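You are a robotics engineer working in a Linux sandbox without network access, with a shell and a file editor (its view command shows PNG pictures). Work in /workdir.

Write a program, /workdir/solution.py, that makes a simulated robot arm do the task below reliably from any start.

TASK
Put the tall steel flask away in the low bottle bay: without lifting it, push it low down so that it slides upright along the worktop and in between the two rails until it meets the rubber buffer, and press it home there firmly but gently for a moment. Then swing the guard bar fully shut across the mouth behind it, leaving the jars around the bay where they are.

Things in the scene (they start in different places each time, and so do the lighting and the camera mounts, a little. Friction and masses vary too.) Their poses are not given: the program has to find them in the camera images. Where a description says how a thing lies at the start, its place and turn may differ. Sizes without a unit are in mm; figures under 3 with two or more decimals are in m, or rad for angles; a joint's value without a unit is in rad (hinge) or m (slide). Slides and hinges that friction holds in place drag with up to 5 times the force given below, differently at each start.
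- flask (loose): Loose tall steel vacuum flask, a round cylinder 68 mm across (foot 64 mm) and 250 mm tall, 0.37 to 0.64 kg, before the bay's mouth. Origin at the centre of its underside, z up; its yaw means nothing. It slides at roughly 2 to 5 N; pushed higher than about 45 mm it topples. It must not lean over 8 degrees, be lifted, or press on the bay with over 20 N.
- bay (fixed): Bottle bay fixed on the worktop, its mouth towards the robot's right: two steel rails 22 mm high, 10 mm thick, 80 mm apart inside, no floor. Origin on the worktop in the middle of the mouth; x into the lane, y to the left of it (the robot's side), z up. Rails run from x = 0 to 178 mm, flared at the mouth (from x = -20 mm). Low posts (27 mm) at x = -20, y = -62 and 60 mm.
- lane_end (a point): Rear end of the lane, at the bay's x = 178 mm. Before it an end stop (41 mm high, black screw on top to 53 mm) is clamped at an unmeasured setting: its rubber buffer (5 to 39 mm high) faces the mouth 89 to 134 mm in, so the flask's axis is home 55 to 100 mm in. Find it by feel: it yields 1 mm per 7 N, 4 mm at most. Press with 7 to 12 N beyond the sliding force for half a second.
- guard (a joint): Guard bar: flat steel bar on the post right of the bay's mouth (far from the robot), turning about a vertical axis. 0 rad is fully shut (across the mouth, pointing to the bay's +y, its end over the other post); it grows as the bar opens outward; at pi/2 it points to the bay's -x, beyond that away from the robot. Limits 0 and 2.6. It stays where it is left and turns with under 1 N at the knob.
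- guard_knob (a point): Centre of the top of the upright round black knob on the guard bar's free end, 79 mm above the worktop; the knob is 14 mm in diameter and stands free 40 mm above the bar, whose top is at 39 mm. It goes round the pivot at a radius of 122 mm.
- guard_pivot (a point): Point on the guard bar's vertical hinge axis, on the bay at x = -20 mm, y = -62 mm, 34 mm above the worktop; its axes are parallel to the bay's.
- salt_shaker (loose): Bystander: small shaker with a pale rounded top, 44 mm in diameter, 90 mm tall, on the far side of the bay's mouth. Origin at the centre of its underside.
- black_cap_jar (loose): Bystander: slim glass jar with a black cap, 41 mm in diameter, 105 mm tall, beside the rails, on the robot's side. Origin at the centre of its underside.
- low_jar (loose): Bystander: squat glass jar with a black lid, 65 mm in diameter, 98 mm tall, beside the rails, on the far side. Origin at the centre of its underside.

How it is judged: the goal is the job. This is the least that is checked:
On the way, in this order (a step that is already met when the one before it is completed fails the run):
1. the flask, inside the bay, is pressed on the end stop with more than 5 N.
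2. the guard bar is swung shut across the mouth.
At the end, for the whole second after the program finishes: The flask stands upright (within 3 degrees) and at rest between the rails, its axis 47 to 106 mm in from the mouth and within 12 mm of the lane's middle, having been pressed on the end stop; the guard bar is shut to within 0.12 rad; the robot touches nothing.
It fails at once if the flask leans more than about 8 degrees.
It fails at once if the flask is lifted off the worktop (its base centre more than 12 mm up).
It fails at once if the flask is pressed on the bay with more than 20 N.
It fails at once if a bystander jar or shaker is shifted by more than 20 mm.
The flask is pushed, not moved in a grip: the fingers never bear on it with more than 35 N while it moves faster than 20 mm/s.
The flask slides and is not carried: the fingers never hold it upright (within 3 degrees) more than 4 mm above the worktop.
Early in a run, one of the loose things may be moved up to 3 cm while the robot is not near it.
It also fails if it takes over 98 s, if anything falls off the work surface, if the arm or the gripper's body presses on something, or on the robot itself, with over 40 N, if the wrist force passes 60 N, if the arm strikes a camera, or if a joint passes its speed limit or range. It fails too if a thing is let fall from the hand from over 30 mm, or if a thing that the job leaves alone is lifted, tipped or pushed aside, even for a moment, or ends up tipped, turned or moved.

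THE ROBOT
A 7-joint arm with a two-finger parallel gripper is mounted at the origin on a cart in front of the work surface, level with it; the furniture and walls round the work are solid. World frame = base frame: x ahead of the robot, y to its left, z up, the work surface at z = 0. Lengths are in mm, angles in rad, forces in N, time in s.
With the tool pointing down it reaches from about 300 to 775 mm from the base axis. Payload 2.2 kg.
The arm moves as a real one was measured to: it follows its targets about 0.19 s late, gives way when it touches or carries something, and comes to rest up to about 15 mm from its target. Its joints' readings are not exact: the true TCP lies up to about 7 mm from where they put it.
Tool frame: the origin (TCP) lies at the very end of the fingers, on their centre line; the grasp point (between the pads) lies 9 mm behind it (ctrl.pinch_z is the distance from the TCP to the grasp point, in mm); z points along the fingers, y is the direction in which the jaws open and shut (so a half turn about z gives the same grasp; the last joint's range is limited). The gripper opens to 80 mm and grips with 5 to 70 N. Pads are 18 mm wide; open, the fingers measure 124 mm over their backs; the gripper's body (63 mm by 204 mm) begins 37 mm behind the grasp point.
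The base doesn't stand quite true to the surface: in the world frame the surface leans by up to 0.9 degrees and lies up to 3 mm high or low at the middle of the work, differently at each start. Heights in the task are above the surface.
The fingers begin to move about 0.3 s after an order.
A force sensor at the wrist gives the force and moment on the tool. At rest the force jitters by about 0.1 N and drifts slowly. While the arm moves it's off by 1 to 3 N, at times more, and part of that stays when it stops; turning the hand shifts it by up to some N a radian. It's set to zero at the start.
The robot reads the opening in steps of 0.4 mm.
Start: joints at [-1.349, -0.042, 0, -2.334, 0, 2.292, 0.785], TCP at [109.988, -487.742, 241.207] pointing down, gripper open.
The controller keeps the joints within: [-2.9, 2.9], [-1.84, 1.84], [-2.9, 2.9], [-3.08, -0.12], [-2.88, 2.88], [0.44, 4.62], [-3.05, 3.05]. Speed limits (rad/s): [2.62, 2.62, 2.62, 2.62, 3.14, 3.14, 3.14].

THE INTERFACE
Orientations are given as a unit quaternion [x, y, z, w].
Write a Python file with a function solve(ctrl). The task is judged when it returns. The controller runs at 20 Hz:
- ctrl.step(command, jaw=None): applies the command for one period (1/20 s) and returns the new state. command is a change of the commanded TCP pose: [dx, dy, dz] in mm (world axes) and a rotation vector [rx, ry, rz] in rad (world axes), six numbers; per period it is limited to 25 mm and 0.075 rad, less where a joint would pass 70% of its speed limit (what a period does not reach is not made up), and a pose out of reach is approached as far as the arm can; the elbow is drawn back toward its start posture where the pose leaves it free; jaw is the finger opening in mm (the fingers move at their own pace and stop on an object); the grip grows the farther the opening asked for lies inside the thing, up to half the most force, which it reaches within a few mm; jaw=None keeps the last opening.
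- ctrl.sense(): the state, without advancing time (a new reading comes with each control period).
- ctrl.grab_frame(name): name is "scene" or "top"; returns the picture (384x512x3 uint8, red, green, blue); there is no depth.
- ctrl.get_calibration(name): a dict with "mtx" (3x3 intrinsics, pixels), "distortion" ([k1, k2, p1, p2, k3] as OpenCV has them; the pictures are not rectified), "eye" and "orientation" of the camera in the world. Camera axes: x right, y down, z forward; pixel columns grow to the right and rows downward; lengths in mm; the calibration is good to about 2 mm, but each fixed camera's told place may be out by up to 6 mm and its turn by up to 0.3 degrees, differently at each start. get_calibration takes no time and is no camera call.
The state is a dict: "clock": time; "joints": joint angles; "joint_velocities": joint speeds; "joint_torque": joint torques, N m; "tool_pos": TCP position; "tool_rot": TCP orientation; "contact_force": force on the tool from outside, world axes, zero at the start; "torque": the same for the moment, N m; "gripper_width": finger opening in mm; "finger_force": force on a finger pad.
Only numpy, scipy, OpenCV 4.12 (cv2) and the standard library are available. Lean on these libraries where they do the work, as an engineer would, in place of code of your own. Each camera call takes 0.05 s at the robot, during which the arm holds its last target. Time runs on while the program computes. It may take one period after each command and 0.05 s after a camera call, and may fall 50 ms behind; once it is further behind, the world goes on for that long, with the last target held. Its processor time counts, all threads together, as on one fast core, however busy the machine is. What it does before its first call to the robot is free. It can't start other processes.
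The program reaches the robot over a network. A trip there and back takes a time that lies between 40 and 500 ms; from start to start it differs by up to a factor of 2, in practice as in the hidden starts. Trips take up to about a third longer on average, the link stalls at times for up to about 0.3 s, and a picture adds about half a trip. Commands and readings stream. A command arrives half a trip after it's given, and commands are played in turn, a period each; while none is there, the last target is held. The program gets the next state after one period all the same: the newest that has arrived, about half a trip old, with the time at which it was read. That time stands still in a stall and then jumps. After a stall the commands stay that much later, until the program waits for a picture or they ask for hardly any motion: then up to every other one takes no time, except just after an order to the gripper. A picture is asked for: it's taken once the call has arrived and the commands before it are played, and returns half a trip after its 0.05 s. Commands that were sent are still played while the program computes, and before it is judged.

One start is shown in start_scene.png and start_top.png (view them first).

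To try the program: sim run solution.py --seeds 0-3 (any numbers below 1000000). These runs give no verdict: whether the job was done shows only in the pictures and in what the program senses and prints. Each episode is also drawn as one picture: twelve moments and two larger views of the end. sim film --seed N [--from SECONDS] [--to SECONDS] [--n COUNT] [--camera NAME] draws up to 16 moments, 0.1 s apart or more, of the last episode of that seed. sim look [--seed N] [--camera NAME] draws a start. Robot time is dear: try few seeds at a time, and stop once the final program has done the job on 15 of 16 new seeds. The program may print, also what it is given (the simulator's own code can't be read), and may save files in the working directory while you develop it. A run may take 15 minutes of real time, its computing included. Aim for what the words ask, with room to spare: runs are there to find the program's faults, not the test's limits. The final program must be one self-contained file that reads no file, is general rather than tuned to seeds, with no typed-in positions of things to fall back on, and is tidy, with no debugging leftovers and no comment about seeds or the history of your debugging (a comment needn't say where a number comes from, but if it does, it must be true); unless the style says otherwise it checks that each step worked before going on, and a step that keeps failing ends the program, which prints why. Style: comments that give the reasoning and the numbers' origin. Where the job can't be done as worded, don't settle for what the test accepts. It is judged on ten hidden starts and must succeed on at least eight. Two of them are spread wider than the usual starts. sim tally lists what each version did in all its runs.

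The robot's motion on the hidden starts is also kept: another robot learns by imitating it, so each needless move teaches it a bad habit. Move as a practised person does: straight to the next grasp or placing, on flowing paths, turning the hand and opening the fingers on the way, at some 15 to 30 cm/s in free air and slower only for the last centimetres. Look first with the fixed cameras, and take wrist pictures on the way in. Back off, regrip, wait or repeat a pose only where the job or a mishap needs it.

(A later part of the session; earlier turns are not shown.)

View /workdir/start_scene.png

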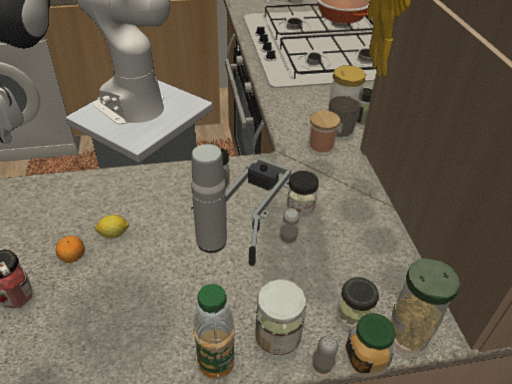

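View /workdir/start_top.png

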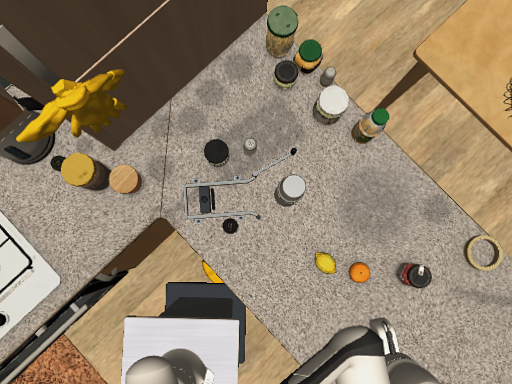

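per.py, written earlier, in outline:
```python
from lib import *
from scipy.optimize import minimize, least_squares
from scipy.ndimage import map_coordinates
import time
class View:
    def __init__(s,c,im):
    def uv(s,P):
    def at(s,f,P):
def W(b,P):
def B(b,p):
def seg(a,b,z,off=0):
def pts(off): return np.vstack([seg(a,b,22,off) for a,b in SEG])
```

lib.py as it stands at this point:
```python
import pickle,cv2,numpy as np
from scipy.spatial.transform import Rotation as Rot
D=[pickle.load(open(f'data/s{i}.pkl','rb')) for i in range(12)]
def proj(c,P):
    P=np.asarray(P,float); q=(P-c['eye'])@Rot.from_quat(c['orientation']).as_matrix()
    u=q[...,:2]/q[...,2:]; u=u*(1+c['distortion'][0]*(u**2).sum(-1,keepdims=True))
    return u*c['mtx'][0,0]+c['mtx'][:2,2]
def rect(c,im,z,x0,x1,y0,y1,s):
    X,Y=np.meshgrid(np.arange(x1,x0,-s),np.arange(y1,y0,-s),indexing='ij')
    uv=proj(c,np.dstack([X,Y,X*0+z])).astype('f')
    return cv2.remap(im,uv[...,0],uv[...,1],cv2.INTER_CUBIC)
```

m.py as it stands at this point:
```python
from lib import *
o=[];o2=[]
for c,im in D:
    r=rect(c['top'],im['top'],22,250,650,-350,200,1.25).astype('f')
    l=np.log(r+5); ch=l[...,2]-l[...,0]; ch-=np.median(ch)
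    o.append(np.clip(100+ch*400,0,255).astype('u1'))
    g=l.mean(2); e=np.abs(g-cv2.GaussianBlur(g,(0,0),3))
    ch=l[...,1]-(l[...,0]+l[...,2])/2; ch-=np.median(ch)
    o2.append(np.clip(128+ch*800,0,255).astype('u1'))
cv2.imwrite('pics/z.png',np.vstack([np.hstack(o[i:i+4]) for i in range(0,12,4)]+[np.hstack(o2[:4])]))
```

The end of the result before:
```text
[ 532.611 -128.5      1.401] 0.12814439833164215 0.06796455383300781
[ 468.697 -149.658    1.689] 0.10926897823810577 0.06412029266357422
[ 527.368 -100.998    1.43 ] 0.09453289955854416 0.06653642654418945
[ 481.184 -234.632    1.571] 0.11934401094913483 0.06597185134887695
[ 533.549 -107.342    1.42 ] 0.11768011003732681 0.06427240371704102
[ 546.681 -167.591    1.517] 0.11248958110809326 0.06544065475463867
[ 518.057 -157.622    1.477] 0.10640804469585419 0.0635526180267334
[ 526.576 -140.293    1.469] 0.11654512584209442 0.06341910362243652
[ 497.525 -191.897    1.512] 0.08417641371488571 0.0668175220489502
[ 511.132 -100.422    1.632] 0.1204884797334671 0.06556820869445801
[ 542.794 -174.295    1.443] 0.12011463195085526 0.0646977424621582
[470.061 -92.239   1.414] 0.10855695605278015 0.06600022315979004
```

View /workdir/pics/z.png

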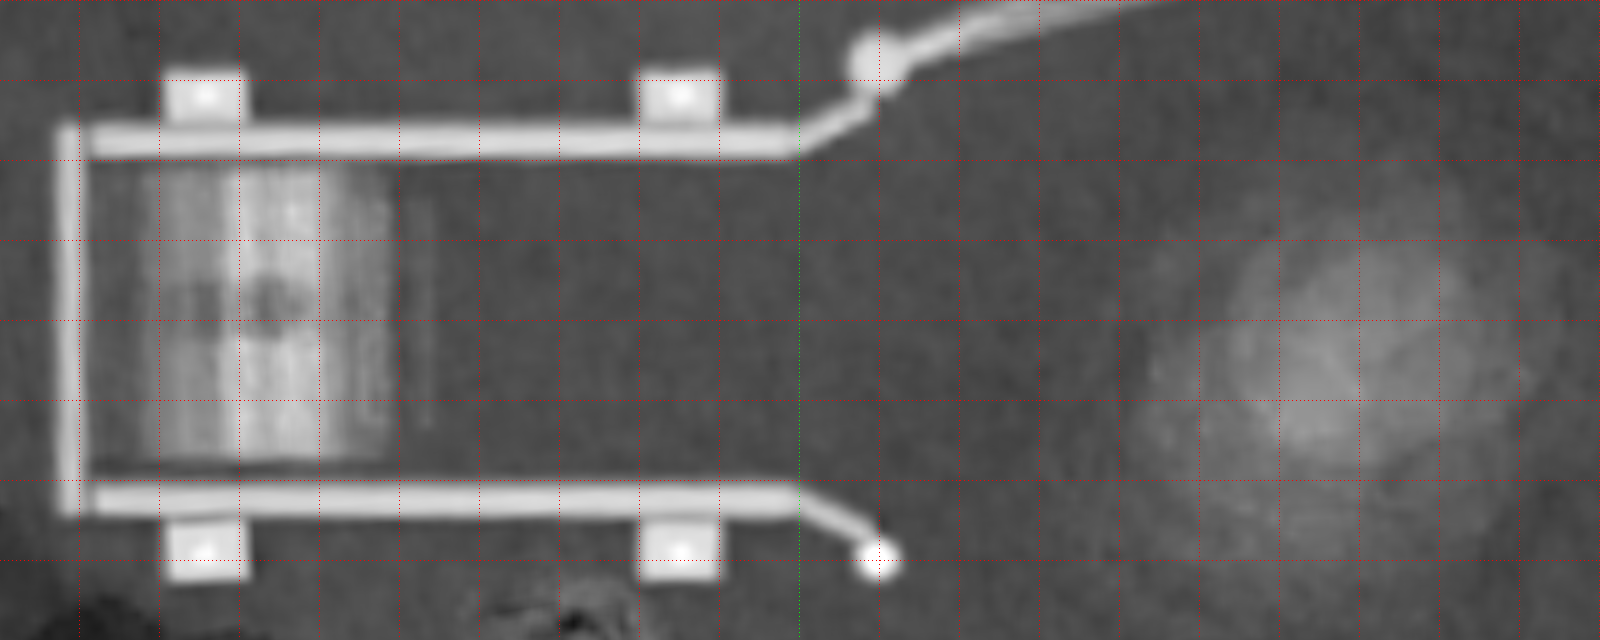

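```bash
cd /workdir; cat > per2.py <<'E'
from per import *
BB=pickle.load(open('data/bays.pk','rb'))
A=np.linspace(0,2*np.pi,48,endpoint=False);U=np.c_[np.cos(A),np.sin(A),0*A]
def disc(v,f,b,xr,yr,z,r,s=2):
    X,Y=np.meshgrid(np.arange(xr[0]-50,xr[1]+50,s),np.arange(yr[0]-50,yr[1]+50,s),indexing='ij')
    P=W(b,np.dstack([X,Y,X*0+z]));m=v.at(f,P)
    g=np.arange(-24,25)*s;d=np.hypot(*np.meshgrid(g,g))
    i=(d<r-1)&(d>r-12);o=(d>r+1)&(d<r+7);k=i/i.sum()-o/o.sum()
    R=cv2.filter2D(m,-1,k)[25:-25,25:-25];ij=np.unravel_index(R.argmax(),R.shape);p=P[25:-25,25:-25][ij]
    g=lambda q:(v.at(f,[q[0],q[1],z]+U*(q[2]+2))-v.at(f,[q[0],q[1],z]+U*(q[2]-2))).mean()
    q=np.array([p[0],p[1],r]);rr=minimize(g,q,method='Nelder-Mead',options=dict(initial_simplex=np.vstack([q,q+np.eye(3)*1.5]),xatol=.02))
    return rr.x,R.max()
o=[]
for (c,im),b in zip(D,BB):
    v=View(c['top'],im['top']);s=View(c['scene'],im['scene'])
    fl,sc=disc(v,v.light,b,(-220,-50),(-70,90),250,27)
    j1,s1=disc(v,-v.light,b,(-30,150),(55,140),105,19)
    j2,s2=disc(v,-v.light,b,(0,170),(-190,-70),98,31)
    j3,s3=disc(v,v.light,b,(-80,50),(-200,-90),85,12)
    al=np.arange(0,2.6,.005);rr=np.arange(20,110,3)
    def bar(o): return np.dstack([-20-np.outer(np.sin(al),rr)+o*np.cos(al)[:,None],-62+np.outer(np.cos(al),rr)+o*np.sin(al)[:,None],np.full((len(al),len(rr)),39)])
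    sc_=sum(w*v.at(v.blue,W(b,bar(o))).mean(1) for o,w in((-1.5,.5),(1.5,.5),(-8,-.5),(8,-.5)));a=al[sc_.argmax()]
    xs=np.arange(75,150,.5);prof=v.at(v.light,W(b,np.dstack([*np.meshgrid(xs,np.arange(-22,23,2.)),np.full((23,len(xs)),39)]))).mean(0)
    bx=xs[np.argmax(prof<(prof[:10].mean()+prof.min())/2)]
    on=np.vstack([pts(o) for o in(-3,0,3)]); off=np.vstack([pts(o) for o in(-9,9)])
    f=np.clip(s.blue-np.median(s.at(s.blue,W(b,off))),-.02,.15)
    print('fl',B(b,fl).round(),fl[2].round(1),round(sc,2),'cap',B(b,j1).round(),j1[2].round(),round(s1,2),'low',B(b,j2).round(),j2[2].round(),round(s2,2),'salt',B(b,j3).round(),round(s3,2),'g',a.round(2),sc_.max().round(2),'knob',np.round([-20-122*np.sin(a),-62+122*np.cos(a)]),'buf',bx)
    I=cv2.resize(im['scene'][:,:,::-1],None,fx=3,fy=3,interpolation=cv2.INTER_CUBIC)
    P=np.vstack([W(b,pts(0)),[fl[0],fl[1],250]+U*fl[2],[fl[0],fl[1],0]+U*32,W(b,[[-20-122*np.sin(a),-62+122*np.cos(a),79]]),[j1[0],j1[1],105]+U*j1[2],[j2[0],j2[1],98]+U*j2[2]])
    for u in s.uv(P): cv2.circle(I,tuple(np.round(u*3+1).astype(int)),1,(0,0,255),-1)
    o.append(I[330:830,430:1080])
cv2.imwrite('pics/z.png',np.vstack([np.hstack(o[i:i+3]) for i in range(0,12,3)]))
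E
python3 per2.py
```

View /workdir/pics/z.png

```text
fl [-100.   50.] 26.3 0.59 cap [57. 79.] 20.0 1.32 low [  81. -119.] 33.0 0.88 salt [ -10. -126.] 0.48 g 1.84 0.23 knob [-138.  -94.] buf 88.5
fl [-122.   22.] 26.2 0.67 cap [51. 87.] 20.0 1.52 low [  64. -121.] 33.0 0.93 salt [  -8. -150.] 0.5 g 1.86 0.25 knob [-137.  -97.] buf 122.0
fl [-114.   42.] 26.3 0.58 cap [48. 87.] 20.0 1.34 low [  81. -115.] 33.0 0.84 salt [ -19. -132.] 0.51 g 1.91 0.16 knob [-135. -103.] buf 100.5
fl [-134.   26.] 26.1 0.69 cap [51. 86.] 20.0 1.56 low [  68. -115.] 33.0 0.83 salt [  -3. -148.] 0.51 g 2.06 0.25 knob [-128. -119.] buf 89.0
fl [-107.   19.] 26.3 0.59 cap [52. 87.] 20.0 1.33 low [  84. -111.] 33.0 1.0 salt [  -3. -140.] 0.45 g 2.04 0.2 knob [-129. -117.] buf 118.0
fl [-90.  34.] 26.2 0.54 cap [45. 89.] 20.0 0.95 low [  61. -125.] 33.0 0.72 salt [  -4. -143.] 0.4 g 1.83 0.16 knob [-138.  -93.] buf 115.5
fl [-138.   21.] 26.2 0.65 cap [51. 89.] 20.0 1.48 low [  70. -119.] 33.0 0.97 salt [ -21. -128.] 0.47 g 1.88 0.2 knob [-136.  -99.] buf 112.5
fl [-126.   50.] 26.4 0.62 cap [47. 85.] 20.0 1.49 low [  84. -113.] 33.0 0.93 salt [  -7. -139.] 0.44 g 1.84 0.17 knob [-138.  -94.] buf 97.0
fl [-109.   23.] 26.4 0.6 cap [51. 86.] 20.0 1.55 low [  84. -115.] 33.0 0.83 salt [ -18. -144.] 0.46 g 1.94 0.24 knob [-134. -106.] buf 104.0
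fl [-102.   49.] 26.4 0.64 cap [46. 87.] 20.0 1.44 low [  68. -115.] 33.0 0.97 salt [ -21. -137.] 0.45 g 2.0 0.2 knob [-131. -113.] buf 99.5
fl [-115.    5.] 26.1 0.56 cap [54. 86.] 20.0 0.99 low [  63. -115.] 33.0 0.81 salt [ -14. -130.] 0.44 g 2.02 0.31 knob [-130. -114.] buf 98.0
fl [-127.   53.] 26.2 0.51 cap [57. 82.] 20.0 1.35 low [  78. -118.] 33.0 0.96 salt [   4. -141.] 0.47 g 1.85 0.23 knob [-137.  -96.] buf 132.0
```

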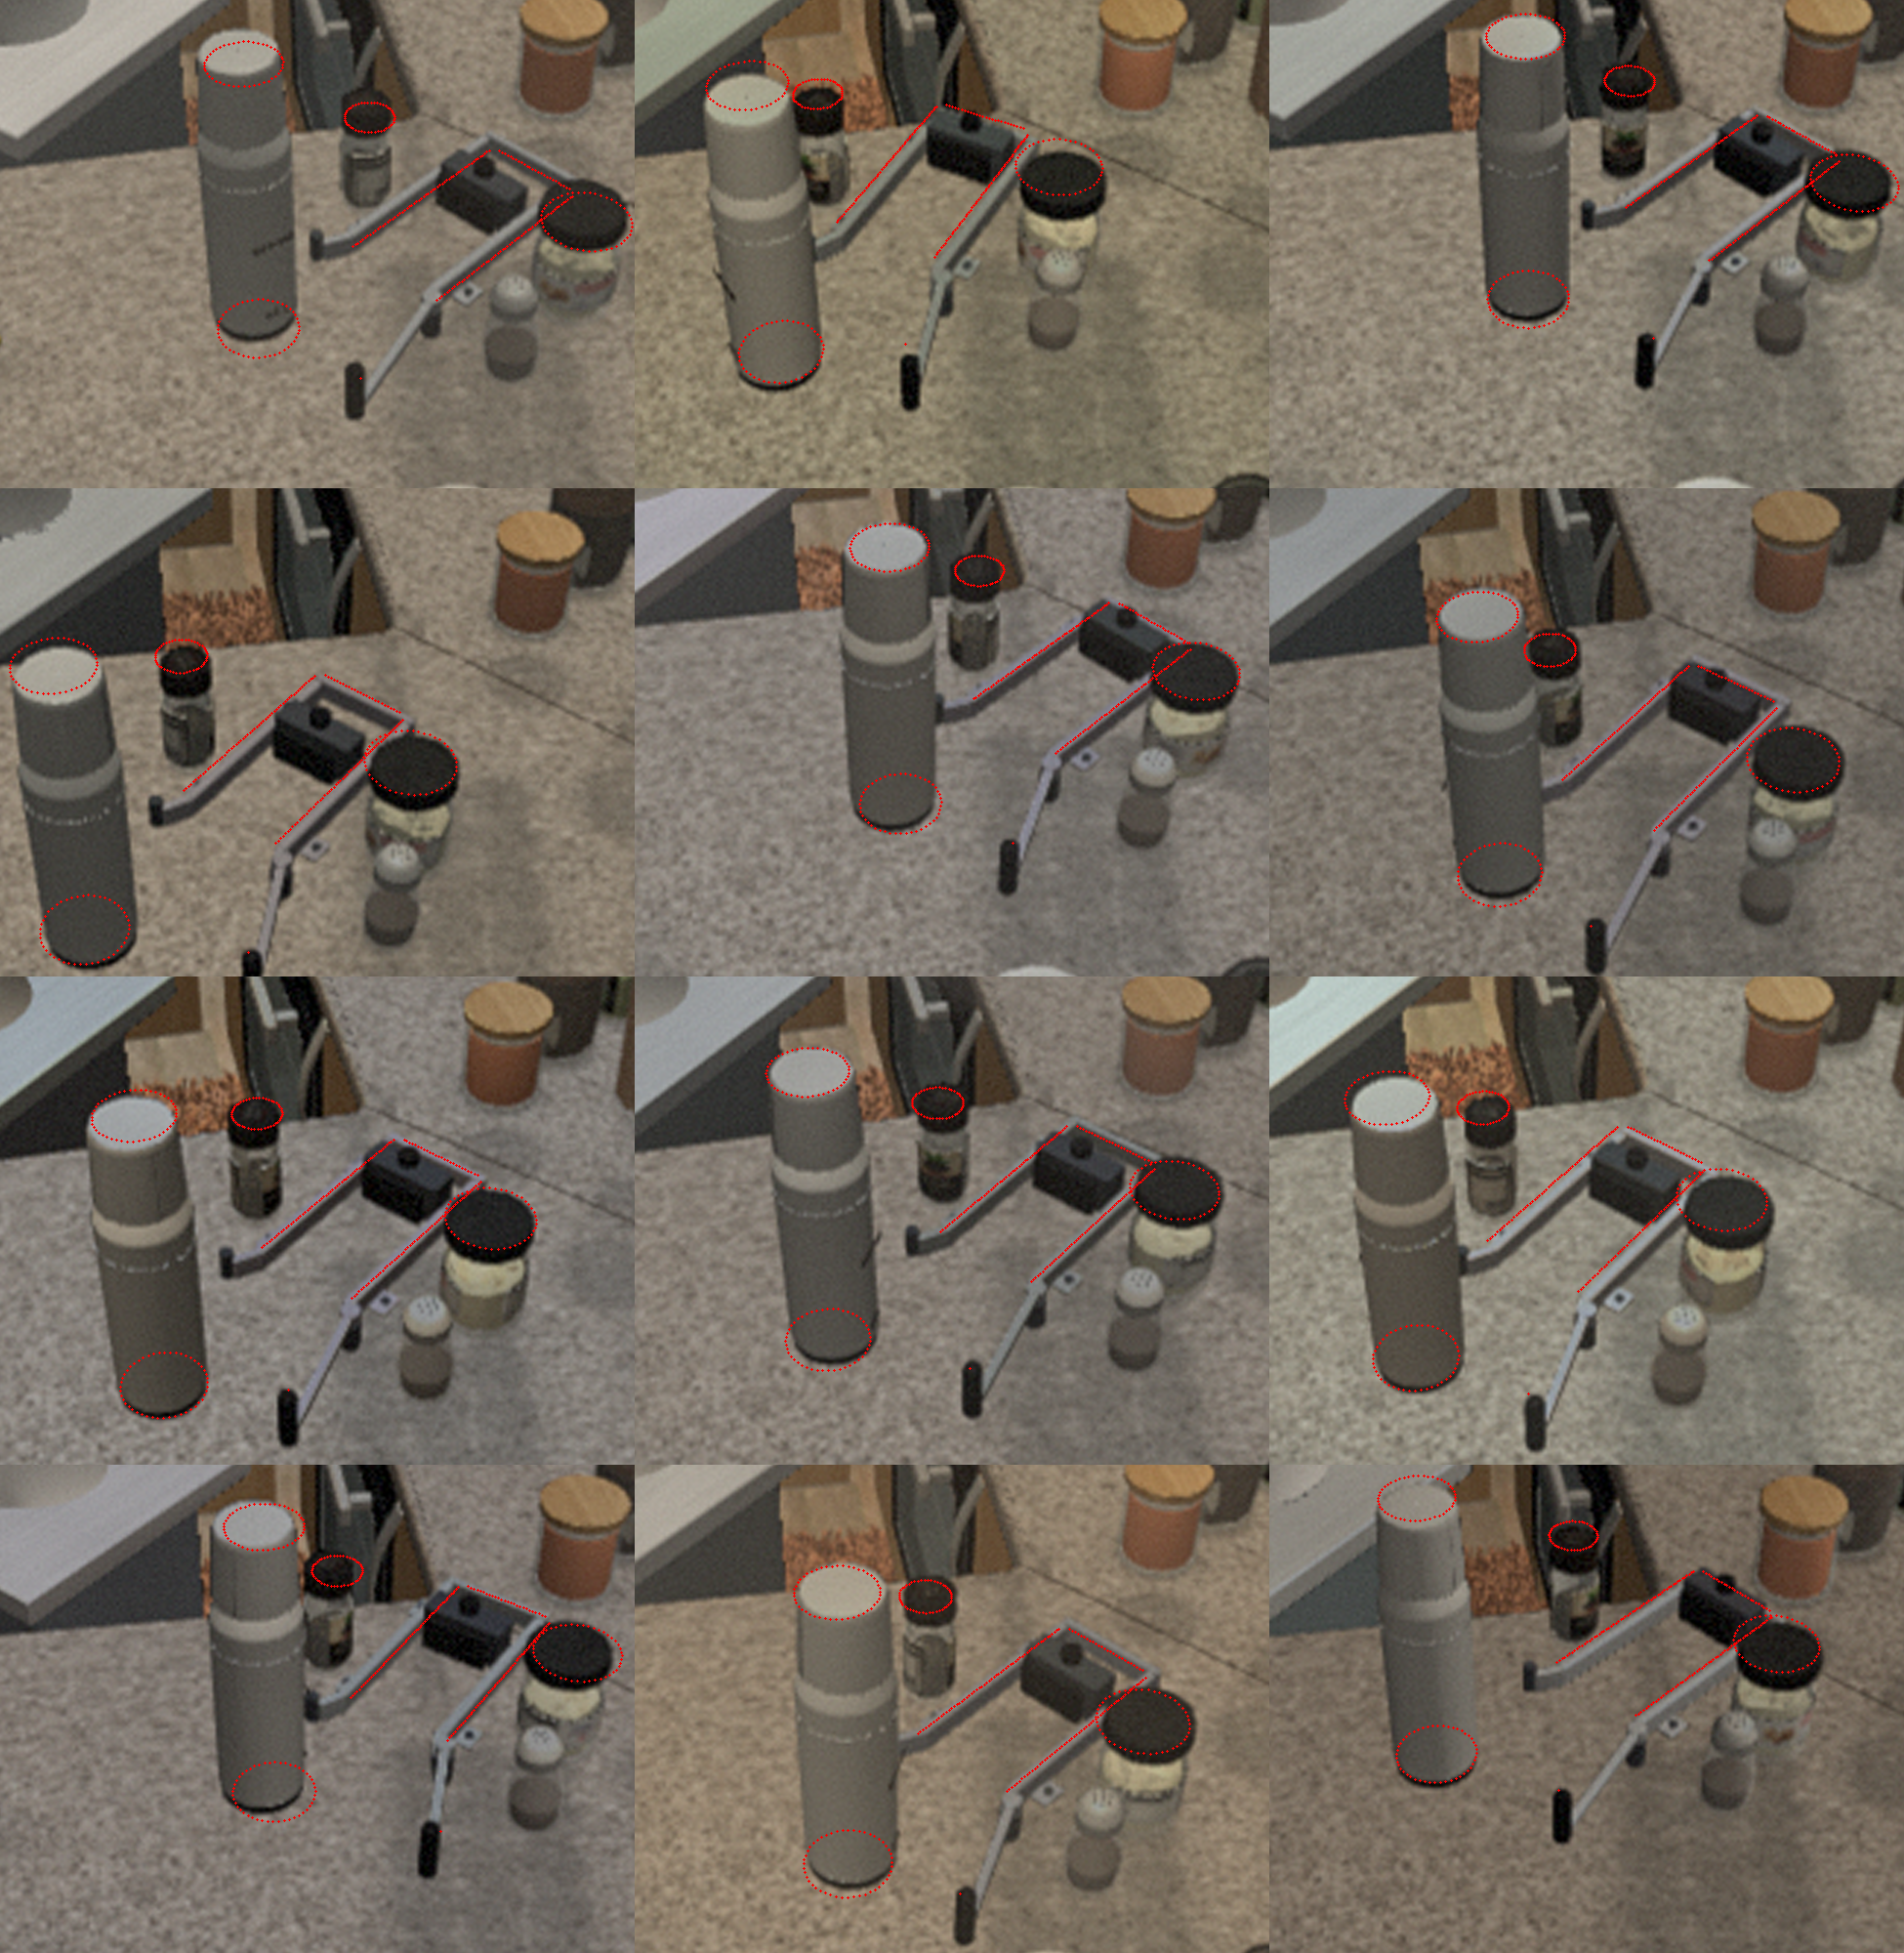

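```bash
cd /workdir; cat > exp1.py <<'E'
import numpy as np, pickle
from scipy.spatial.transform import Rotation as Rot
def solve(ctrl):
    cal={n:ctrl.get_calibration(n) for n in("scene","top")}
    s=ctrl.sense(); cur=[s['tool_pos'].copy(),Rot.from_quat(s['tool_rot'])]; log=[];shots=[]
    def go(p,R,T,jaw=None):
        p0,R0=cur; rv=(R*R0.inv()).as_rotvec(); n=int(T*20);last=0
        for i in range(1,n+13):
            u=min(i/n,1);u=u**3*(10-15*u+6*u*u)
            s=ctrl.step(np.r_[(p-p0)*(u-last),rv*(u-last)],jaw);last=u
            log.append((p0+(p-p0)*u,(Rot.from_rotvec(rv*u)*R0).as_quat(),s))
        cur[:]=[p,R]
        shots.append(({n:ctrl.grab_frame(n) for n in cal},ctrl.sense()))
    def fr(z,y):
        z=np.array(z,float);z/=np.linalg.norm(z);y=np.array(y,float);y-=z*(y@z);y/=np.linalg.norm(y)
        return Rot.from_matrix(np.c_[np.cross(y,z),y,z])
    go(np.array([460,-330,330.]),fr((0,1,-1),(-1,0,0)),2.5,30)
    go(np.array([450,-130,600.]),fr((0,1,0),(-1,0,0)),2.5,30)
    go(np.array([450,-130,600.]),fr((0,1,0),(0,0,1)),2.5,30)
    go(np.array([500,-400,420.]),fr((0,0,-1),(-.67,.74,0)),3,30)
    pickle.dump((cal,log,shots),open('data/exp1.pk','wb'))
E
sim run exp1.py --seeds 0; cat > m.py <<'E'
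from lib import *
np.set_printoptions(suppress=True,precision=2,linewidth=200)
cal,log,shots=pickle.load(open('data/exp1.pk','rb'))
for p,q,s in log[:130:3]: print(round(s['clock'],2),p,s['tool_pos']-p,np.degrees((Rot.from_quat(s['tool_rot'])*Rot.from_quat(q).inv()).as_rotvec()),s['contact_force'],s['gripper_width'])
for im,s in shots: print(s['tool_pos'],s['joints'],s['contact_force'])
cv2.imwrite('pics/z.png',np.vstack([np.hstack([im[n][:,:,::-1] for im,s in shots]) for n in cal]))
E
python3 m.py
```

View /workdir/pics/z.png

```text
seed 0: ran (17.82 s)
  peaks (forces smoothed over 0.04 s; joint_speed as a share of its limit): {'wrist_N': 1.0, 'joint_speed': 0.7}
seed 0 drawn, picture: /workdir/pics/film_13_0.png
1 run
0.0 [ 109.83 -486.9   240.47] [-0.03 -0.01 -0.01] [-0. -0.  0.] [0. 0. 0.] 80.565
0.07 [ 111.39 -486.2   240.87] [-1.59 -0.71 -0.4 ] [-0.2  -0.02  0.05] [ 0.02  0.05 -0.04] 80.565
0.22 [ 117.51 -483.46  242.43] [-7.71 -3.45 -1.97] [-0.98 -0.11  0.26] [-0.02 -0.01 -0.05] 80.565
0.37 [ 130.09 -477.83  245.65] [-20.29  -9.09  -5.19] [-2.59 -0.29  0.7 ] [-0.04 -0.1  -0.08] 80.565
0.52 [ 149.85 -468.97  250.7 ] [-39.79 -17.89 -10.24] [-5.11 -0.57  1.41] [-0.28 -0.08 -0.17] 75.849
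0.67 [ 176.53 -457.02  257.52] [-62.54 -26.86 -17.79] [-7.99 -0.83  2.39] [-0.87  0.04  0.02] 61.308
0.82 [ 209.08 -442.43  265.84] [-83.97 -34.24 -25.17] [-10.62  -0.88   3.32] [-1.34  0.    0.21] 46.373999999999995
0.97 [ 245.88 -425.94  275.25] [-102.13  -40.88  -29.11] [-13.05  -1.01   4.07] [-1.2  -0.43 -0.32] 32.226
1.12 [ 284.9  -408.46  285.23] [-115.17  -45.11  -30.36] [-14.95  -1.26   4.54] [-0.89  0.38  0.84] 30.261
1.27 [ 323.92 -390.97  295.21] [-122.17  -46.94  -30.74] [-16.09  -1.46   4.78] [-0.49  0.1   1.39] 29.868000000000002
1.42 [ 360.72 -374.48  304.62] [-122.73  -46.24  -30.43] [-16.38  -1.56   4.76] [-0.21 -0.15  1.24] 29.868000000000002
1.57 [ 393.28 -359.9   312.94] [-116.78  -42.97  -28.95] [-15.81  -1.56   4.49] [-0.04 -0.21  2.65] 29.868000000000002
1.72 [ 419.96 -347.94  319.76] [-104.82  -37.39  -26.25] [-14.42  -1.45   3.99] [1.23 0.45 3.11] 29.868000000000002
1.87 [ 439.72 -339.09  324.81] [-87.89 -30.   -22.6 ] [-12.35  -1.23   3.32] [ 1.46 -0.82  3.77] 29.868000000000002
2.02 [ 452.3  -333.45  328.03] [-67.77 -21.63 -18.47] [-9.81 -0.93  2.55] [ 1.41 -1.1   4.32] 29.868000000000002
2.17 [ 458.42 -330.71  329.59] [-46.8  -13.32 -14.3 ] [-7.13 -0.59  1.78] [ 1.25 -1.23  4.36] 29.868000000000002
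2.32 [ 459.97 -330.01  329.99] [-27.96  -6.32 -10.64] [-4.69 -0.27  1.1 ] [ 1.49 -0.98  5.53] 29.868000000000002
2.47 [ 460. -330.  330.] [-14.63  -2.01  -8.14] [-2.95 -0.03  0.62] [ 1.76 -1.49  4.98] 29.868000000000002
2.62 [ 460. -330.  330.] [-7.74 -0.61 -6.86] [-2.02  0.1   0.37] [ 1.74 -1.75  4.92] 29.868000000000002
2.77 [ 460. -330.  330.] [-5.57 -1.   -6.28] [-1.69  0.15  0.26] [ 1.56 -1.65  4.77] 29.868000000000002
2.92 [ 460. -330.  330.] [-5.18 -1.42 -5.85] [-1.63  0.16  0.23] [ 1.54 -1.82  5.01] 29.868000000000002
3.98 [ 459.99 -329.88  330.16] [-5.11 -1.65 -5.57] [-1.67  0.16  0.23] [ 1.6  -1.84  4.99] 29.868000000000002
4.12 [ 459.91 -328.29  332.31] [-5.03 -3.24 -7.72] [-2.03  0.16  0.23] [ 1.52 -1.81  5.04] 29.868000000000002
4.28 [ 459.68 -323.65  338.57] [ -4.8   -7.87 -13.99] [-3.07  0.16  0.23] [ 1.59 -1.8   5.05] 29.868000000000002
4.42 [ 459.26 -315.11  350.1 ] [ -4.39 -16.1  -25.26] [-4.91  0.17  0.24] [ 1.35 -1.85  4.85] 29.868000000000002
4.58 [ 458.62 -302.47  367.16] [ -3.48 -26.81 -40.45] [-7.26  0.19  0.27] [ 1.4  -1.96  4.73] 29.868000000000002
4.72 [ 457.8  -286.03  389.36] [ -1.71 -38.4  -57.47] [-9.74  0.23  0.32] [ 1.4  -2.2   4.95] 29.868000000000002
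4.88 [ 456.83 -266.51  415.71] [  1.05 -49.87 -74.64] [-12.11   0.28   0.42] [ 1.45 -2.71  5.1 ] 29.868000000000002
5.03 [ 455.75 -244.94  444.84] [  3.91 -59.27 -89.2 ] [-14.     0.32   0.51] [ 1.86 -2.81  5.21] 29.868000000000002
5.17 [ 454.63 -222.51  475.11] [  5.55 -65.64 -97.78] [-15.31   0.28   0.51] [ 1.24 -4.15  5.2 ] 29.868000000000002
5.33 [ 453.53 -200.51  504.81] [  6.4  -68.8  -99.99] [-15.95   0.19   0.44] [ 1.13 -3.25  5.44] 29.868000000000002
5.47 [ 452.51 -180.18  532.26] [  7.63 -68.97 -96.13] [-15.88   0.03   0.43] [ 1.31 -3.88  6.86] 29.868000000000002
5.62 [ 451.63 -162.62  555.97] [  8.91 -65.54 -87.74] [-15.    -0.13   0.47] [ 1.18 -4.07  7.2 ] 29.868000000000002
5.78 [ 450.93 -148.65  574.82] [  9.37 -58.07 -76.29] [-13.3   -0.23   0.52] [ 1.56 -5.47  7.62] 29.868000000000002
5.92 [ 450.44 -138.74  588.2 ] [  9.24 -47.62 -61.93] [-11.03  -0.28   0.55] [ 1.99 -5.14  8.72] 29.868000000000002
6.08 [ 450.14 -132.86  596.13] [  8.7  -35.49 -45.91] [-8.47 -0.29  0.55] [ 1.32 -4.99  8.12] 29.868000000000002
6.22 [ 450.02 -130.39  599.47] [  7.9  -23.26 -30.32] [-5.94 -0.25  0.5 ] [ 0.86 -6.65  8.21] 29.868000000000002
6.38 [ 450. -130.  600.] [  6.86 -13.13 -17.59] [-3.78 -0.19  0.38] [ 1.73 -6.21  7.98] 29.868000000000002
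6.53 [ 450. -130.  600.] [ 5.78 -7.05 -9.9 ] [-2.38 -0.11  0.21] [ 1.2  -6.82  7.92] 29.868000000000002
6.67 [ 450. -130.  600.] [ 5.23 -4.14 -6.85] [-1.68 -0.05  0.09] [ 1.43 -6.44  8.14] 29.868000000000002
6.83 [ 450. -130.  600.] [ 5.12 -3.32 -6.54] [-1.39 -0.    0.04] [ 1.44 -6.57  7.85] 29.868000000000002
6.97 [ 450. -130.  600.] [ 5.16 -3.21 -6.84] [-1.24  0.03  0.03] [ 1.33 -6.6   7.95] 29.868000000000002
8.03 [ 450. -130.  600.] [ 4.66 -4.08 -6.83] [-1.13 -0.14 -0.03] [ 1.65 -6.75  7.79] 29.868000000000002
8.18 [ 450. -130.  600.] [ 4.66 -4.08 -6.83] [-1.13 -1.25 -0.02] [ 1.73 -6.73  7.83] 29.868000000000002
[ 454.88 -331.53  324.59] [-1.02  0.42  0.24 -1.54  0.42  1.38  1.54] [ 1.58 -1.87  4.93]
[ 454.67 -134.05  593.17] [-1.08  0.13  0.35 -1.69  1.3   0.88  2.03] [ 1.7  -6.79  7.84]
[ 450.2  -152.67  550.71] [ 0.2   0.36 -1.17 -1.75  1.54  0.57  3.04] [ 6.43 -7.    0.77]
[ 500.16 -422.27  370.38] [-0.42  0.41 -0.37 -1.38  0.16  1.66  1.97] [ 4.02 -2.06  0.29]
```

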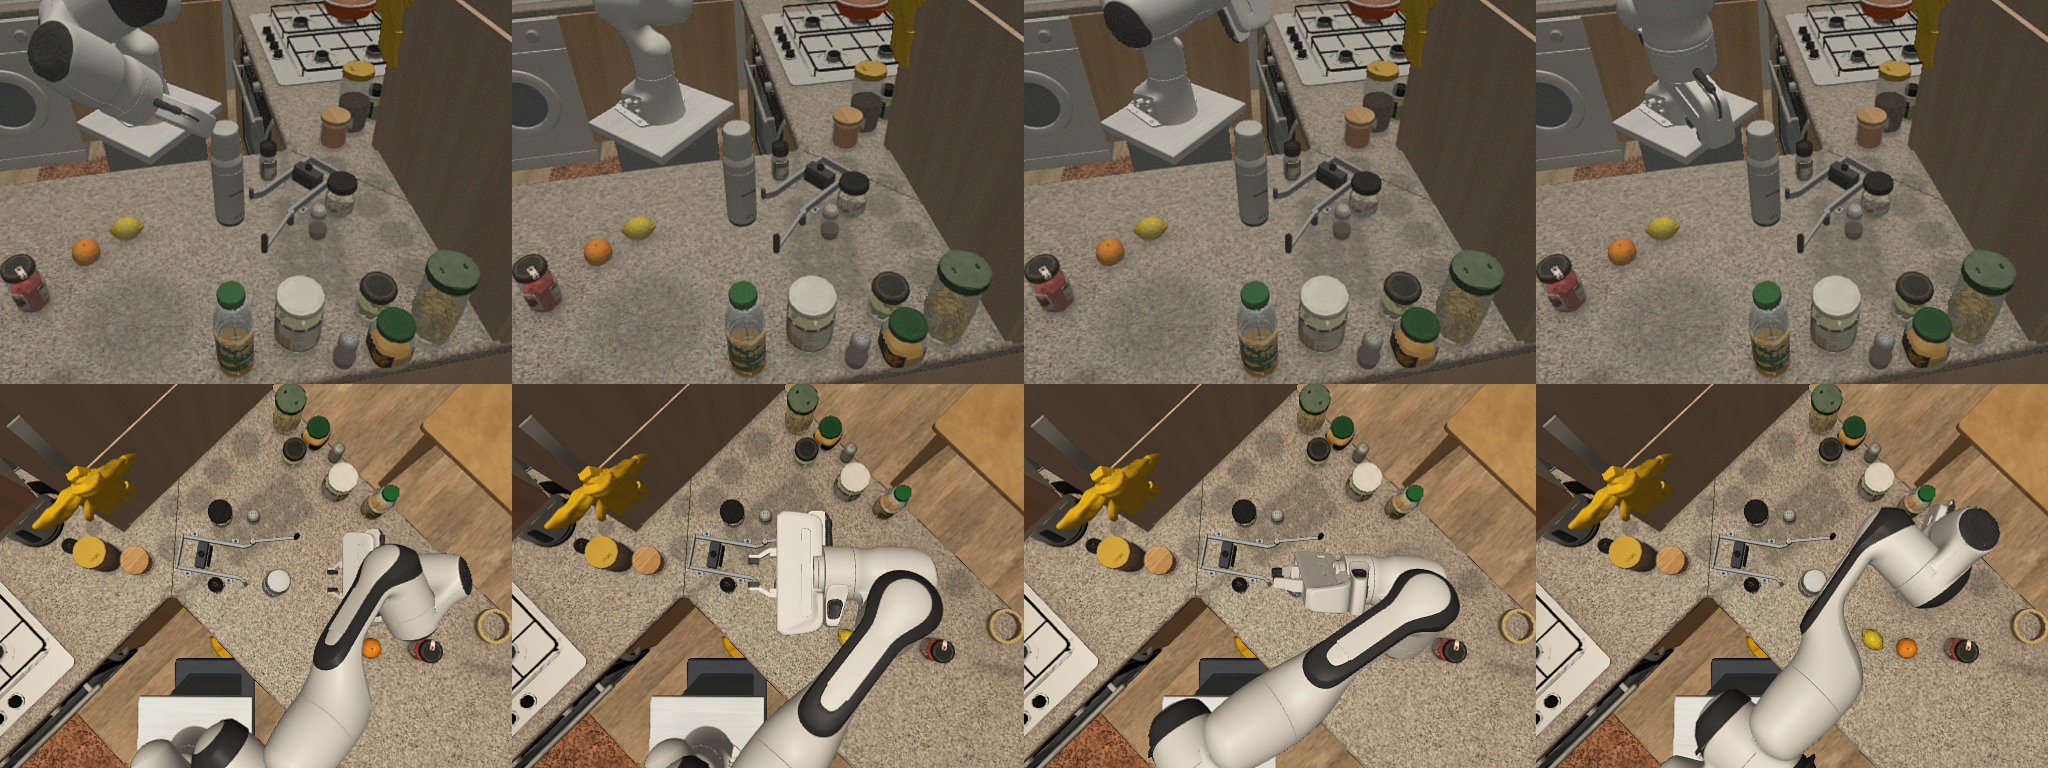

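```bash
cd /workdir; cat > m.py <<'E'
from lib import *
cal,log,shots=pickle.load(open('data/exp1.pk','rb'))
o=[]
for k,cam,ax,lev in((1,'top',1,0),(2,'top',0,0),(2,'top',0,-90),(0,'scene',0,0)):
    im,s=shots[k];R=Rot.from_quat(s['tool_rot']);print(R.inv().apply(cal[cam]['eye']-s['tool_pos']))
    if lev: lev=90*np.sign(R.inv().apply([0,0,1])[1])
    Z,A=np.meshgrid(np.arange(-200,20,.25),np.arange(-120,120,.25));P=np.zeros(Z.shape+(3,));P[...,2]=Z;P[...,ax]=A;P[...,1-ax]=lev
    uv=proj(cal[cam],P@R.as_matrix().T+s['tool_pos']).astype('f');a=cv2.remap(im[cam][:,:,::-1].copy(),uv[...,0],uv[...,1],cv2.INTER_CUBIC)
    for x in range(-200,20,20): a[::4,(x+200)*4]=(0,0,255) if x else (0,255,0)
    for y in range(-120,120,20): a[(y+120)*4,::4]=(0,0,255) if y else (0,255,0)
    o.append(a)
cv2.imwrite('pics/z.png',np.vstack([np.hstack(o[:2]),np.hstack(o[2:])]))
E
python3 m.py
```

View /workdir/pics/z.png

View /workdir/pics/film_13_0.png

```text
[-794.67165277   52.98555999  -38.21125361]
[-295.74167197  783.80050625   48.64003388]
[-295.74167197  783.80050625   48.64003388]
[  44.27414421 -498.4379987  -680.44520411]
```

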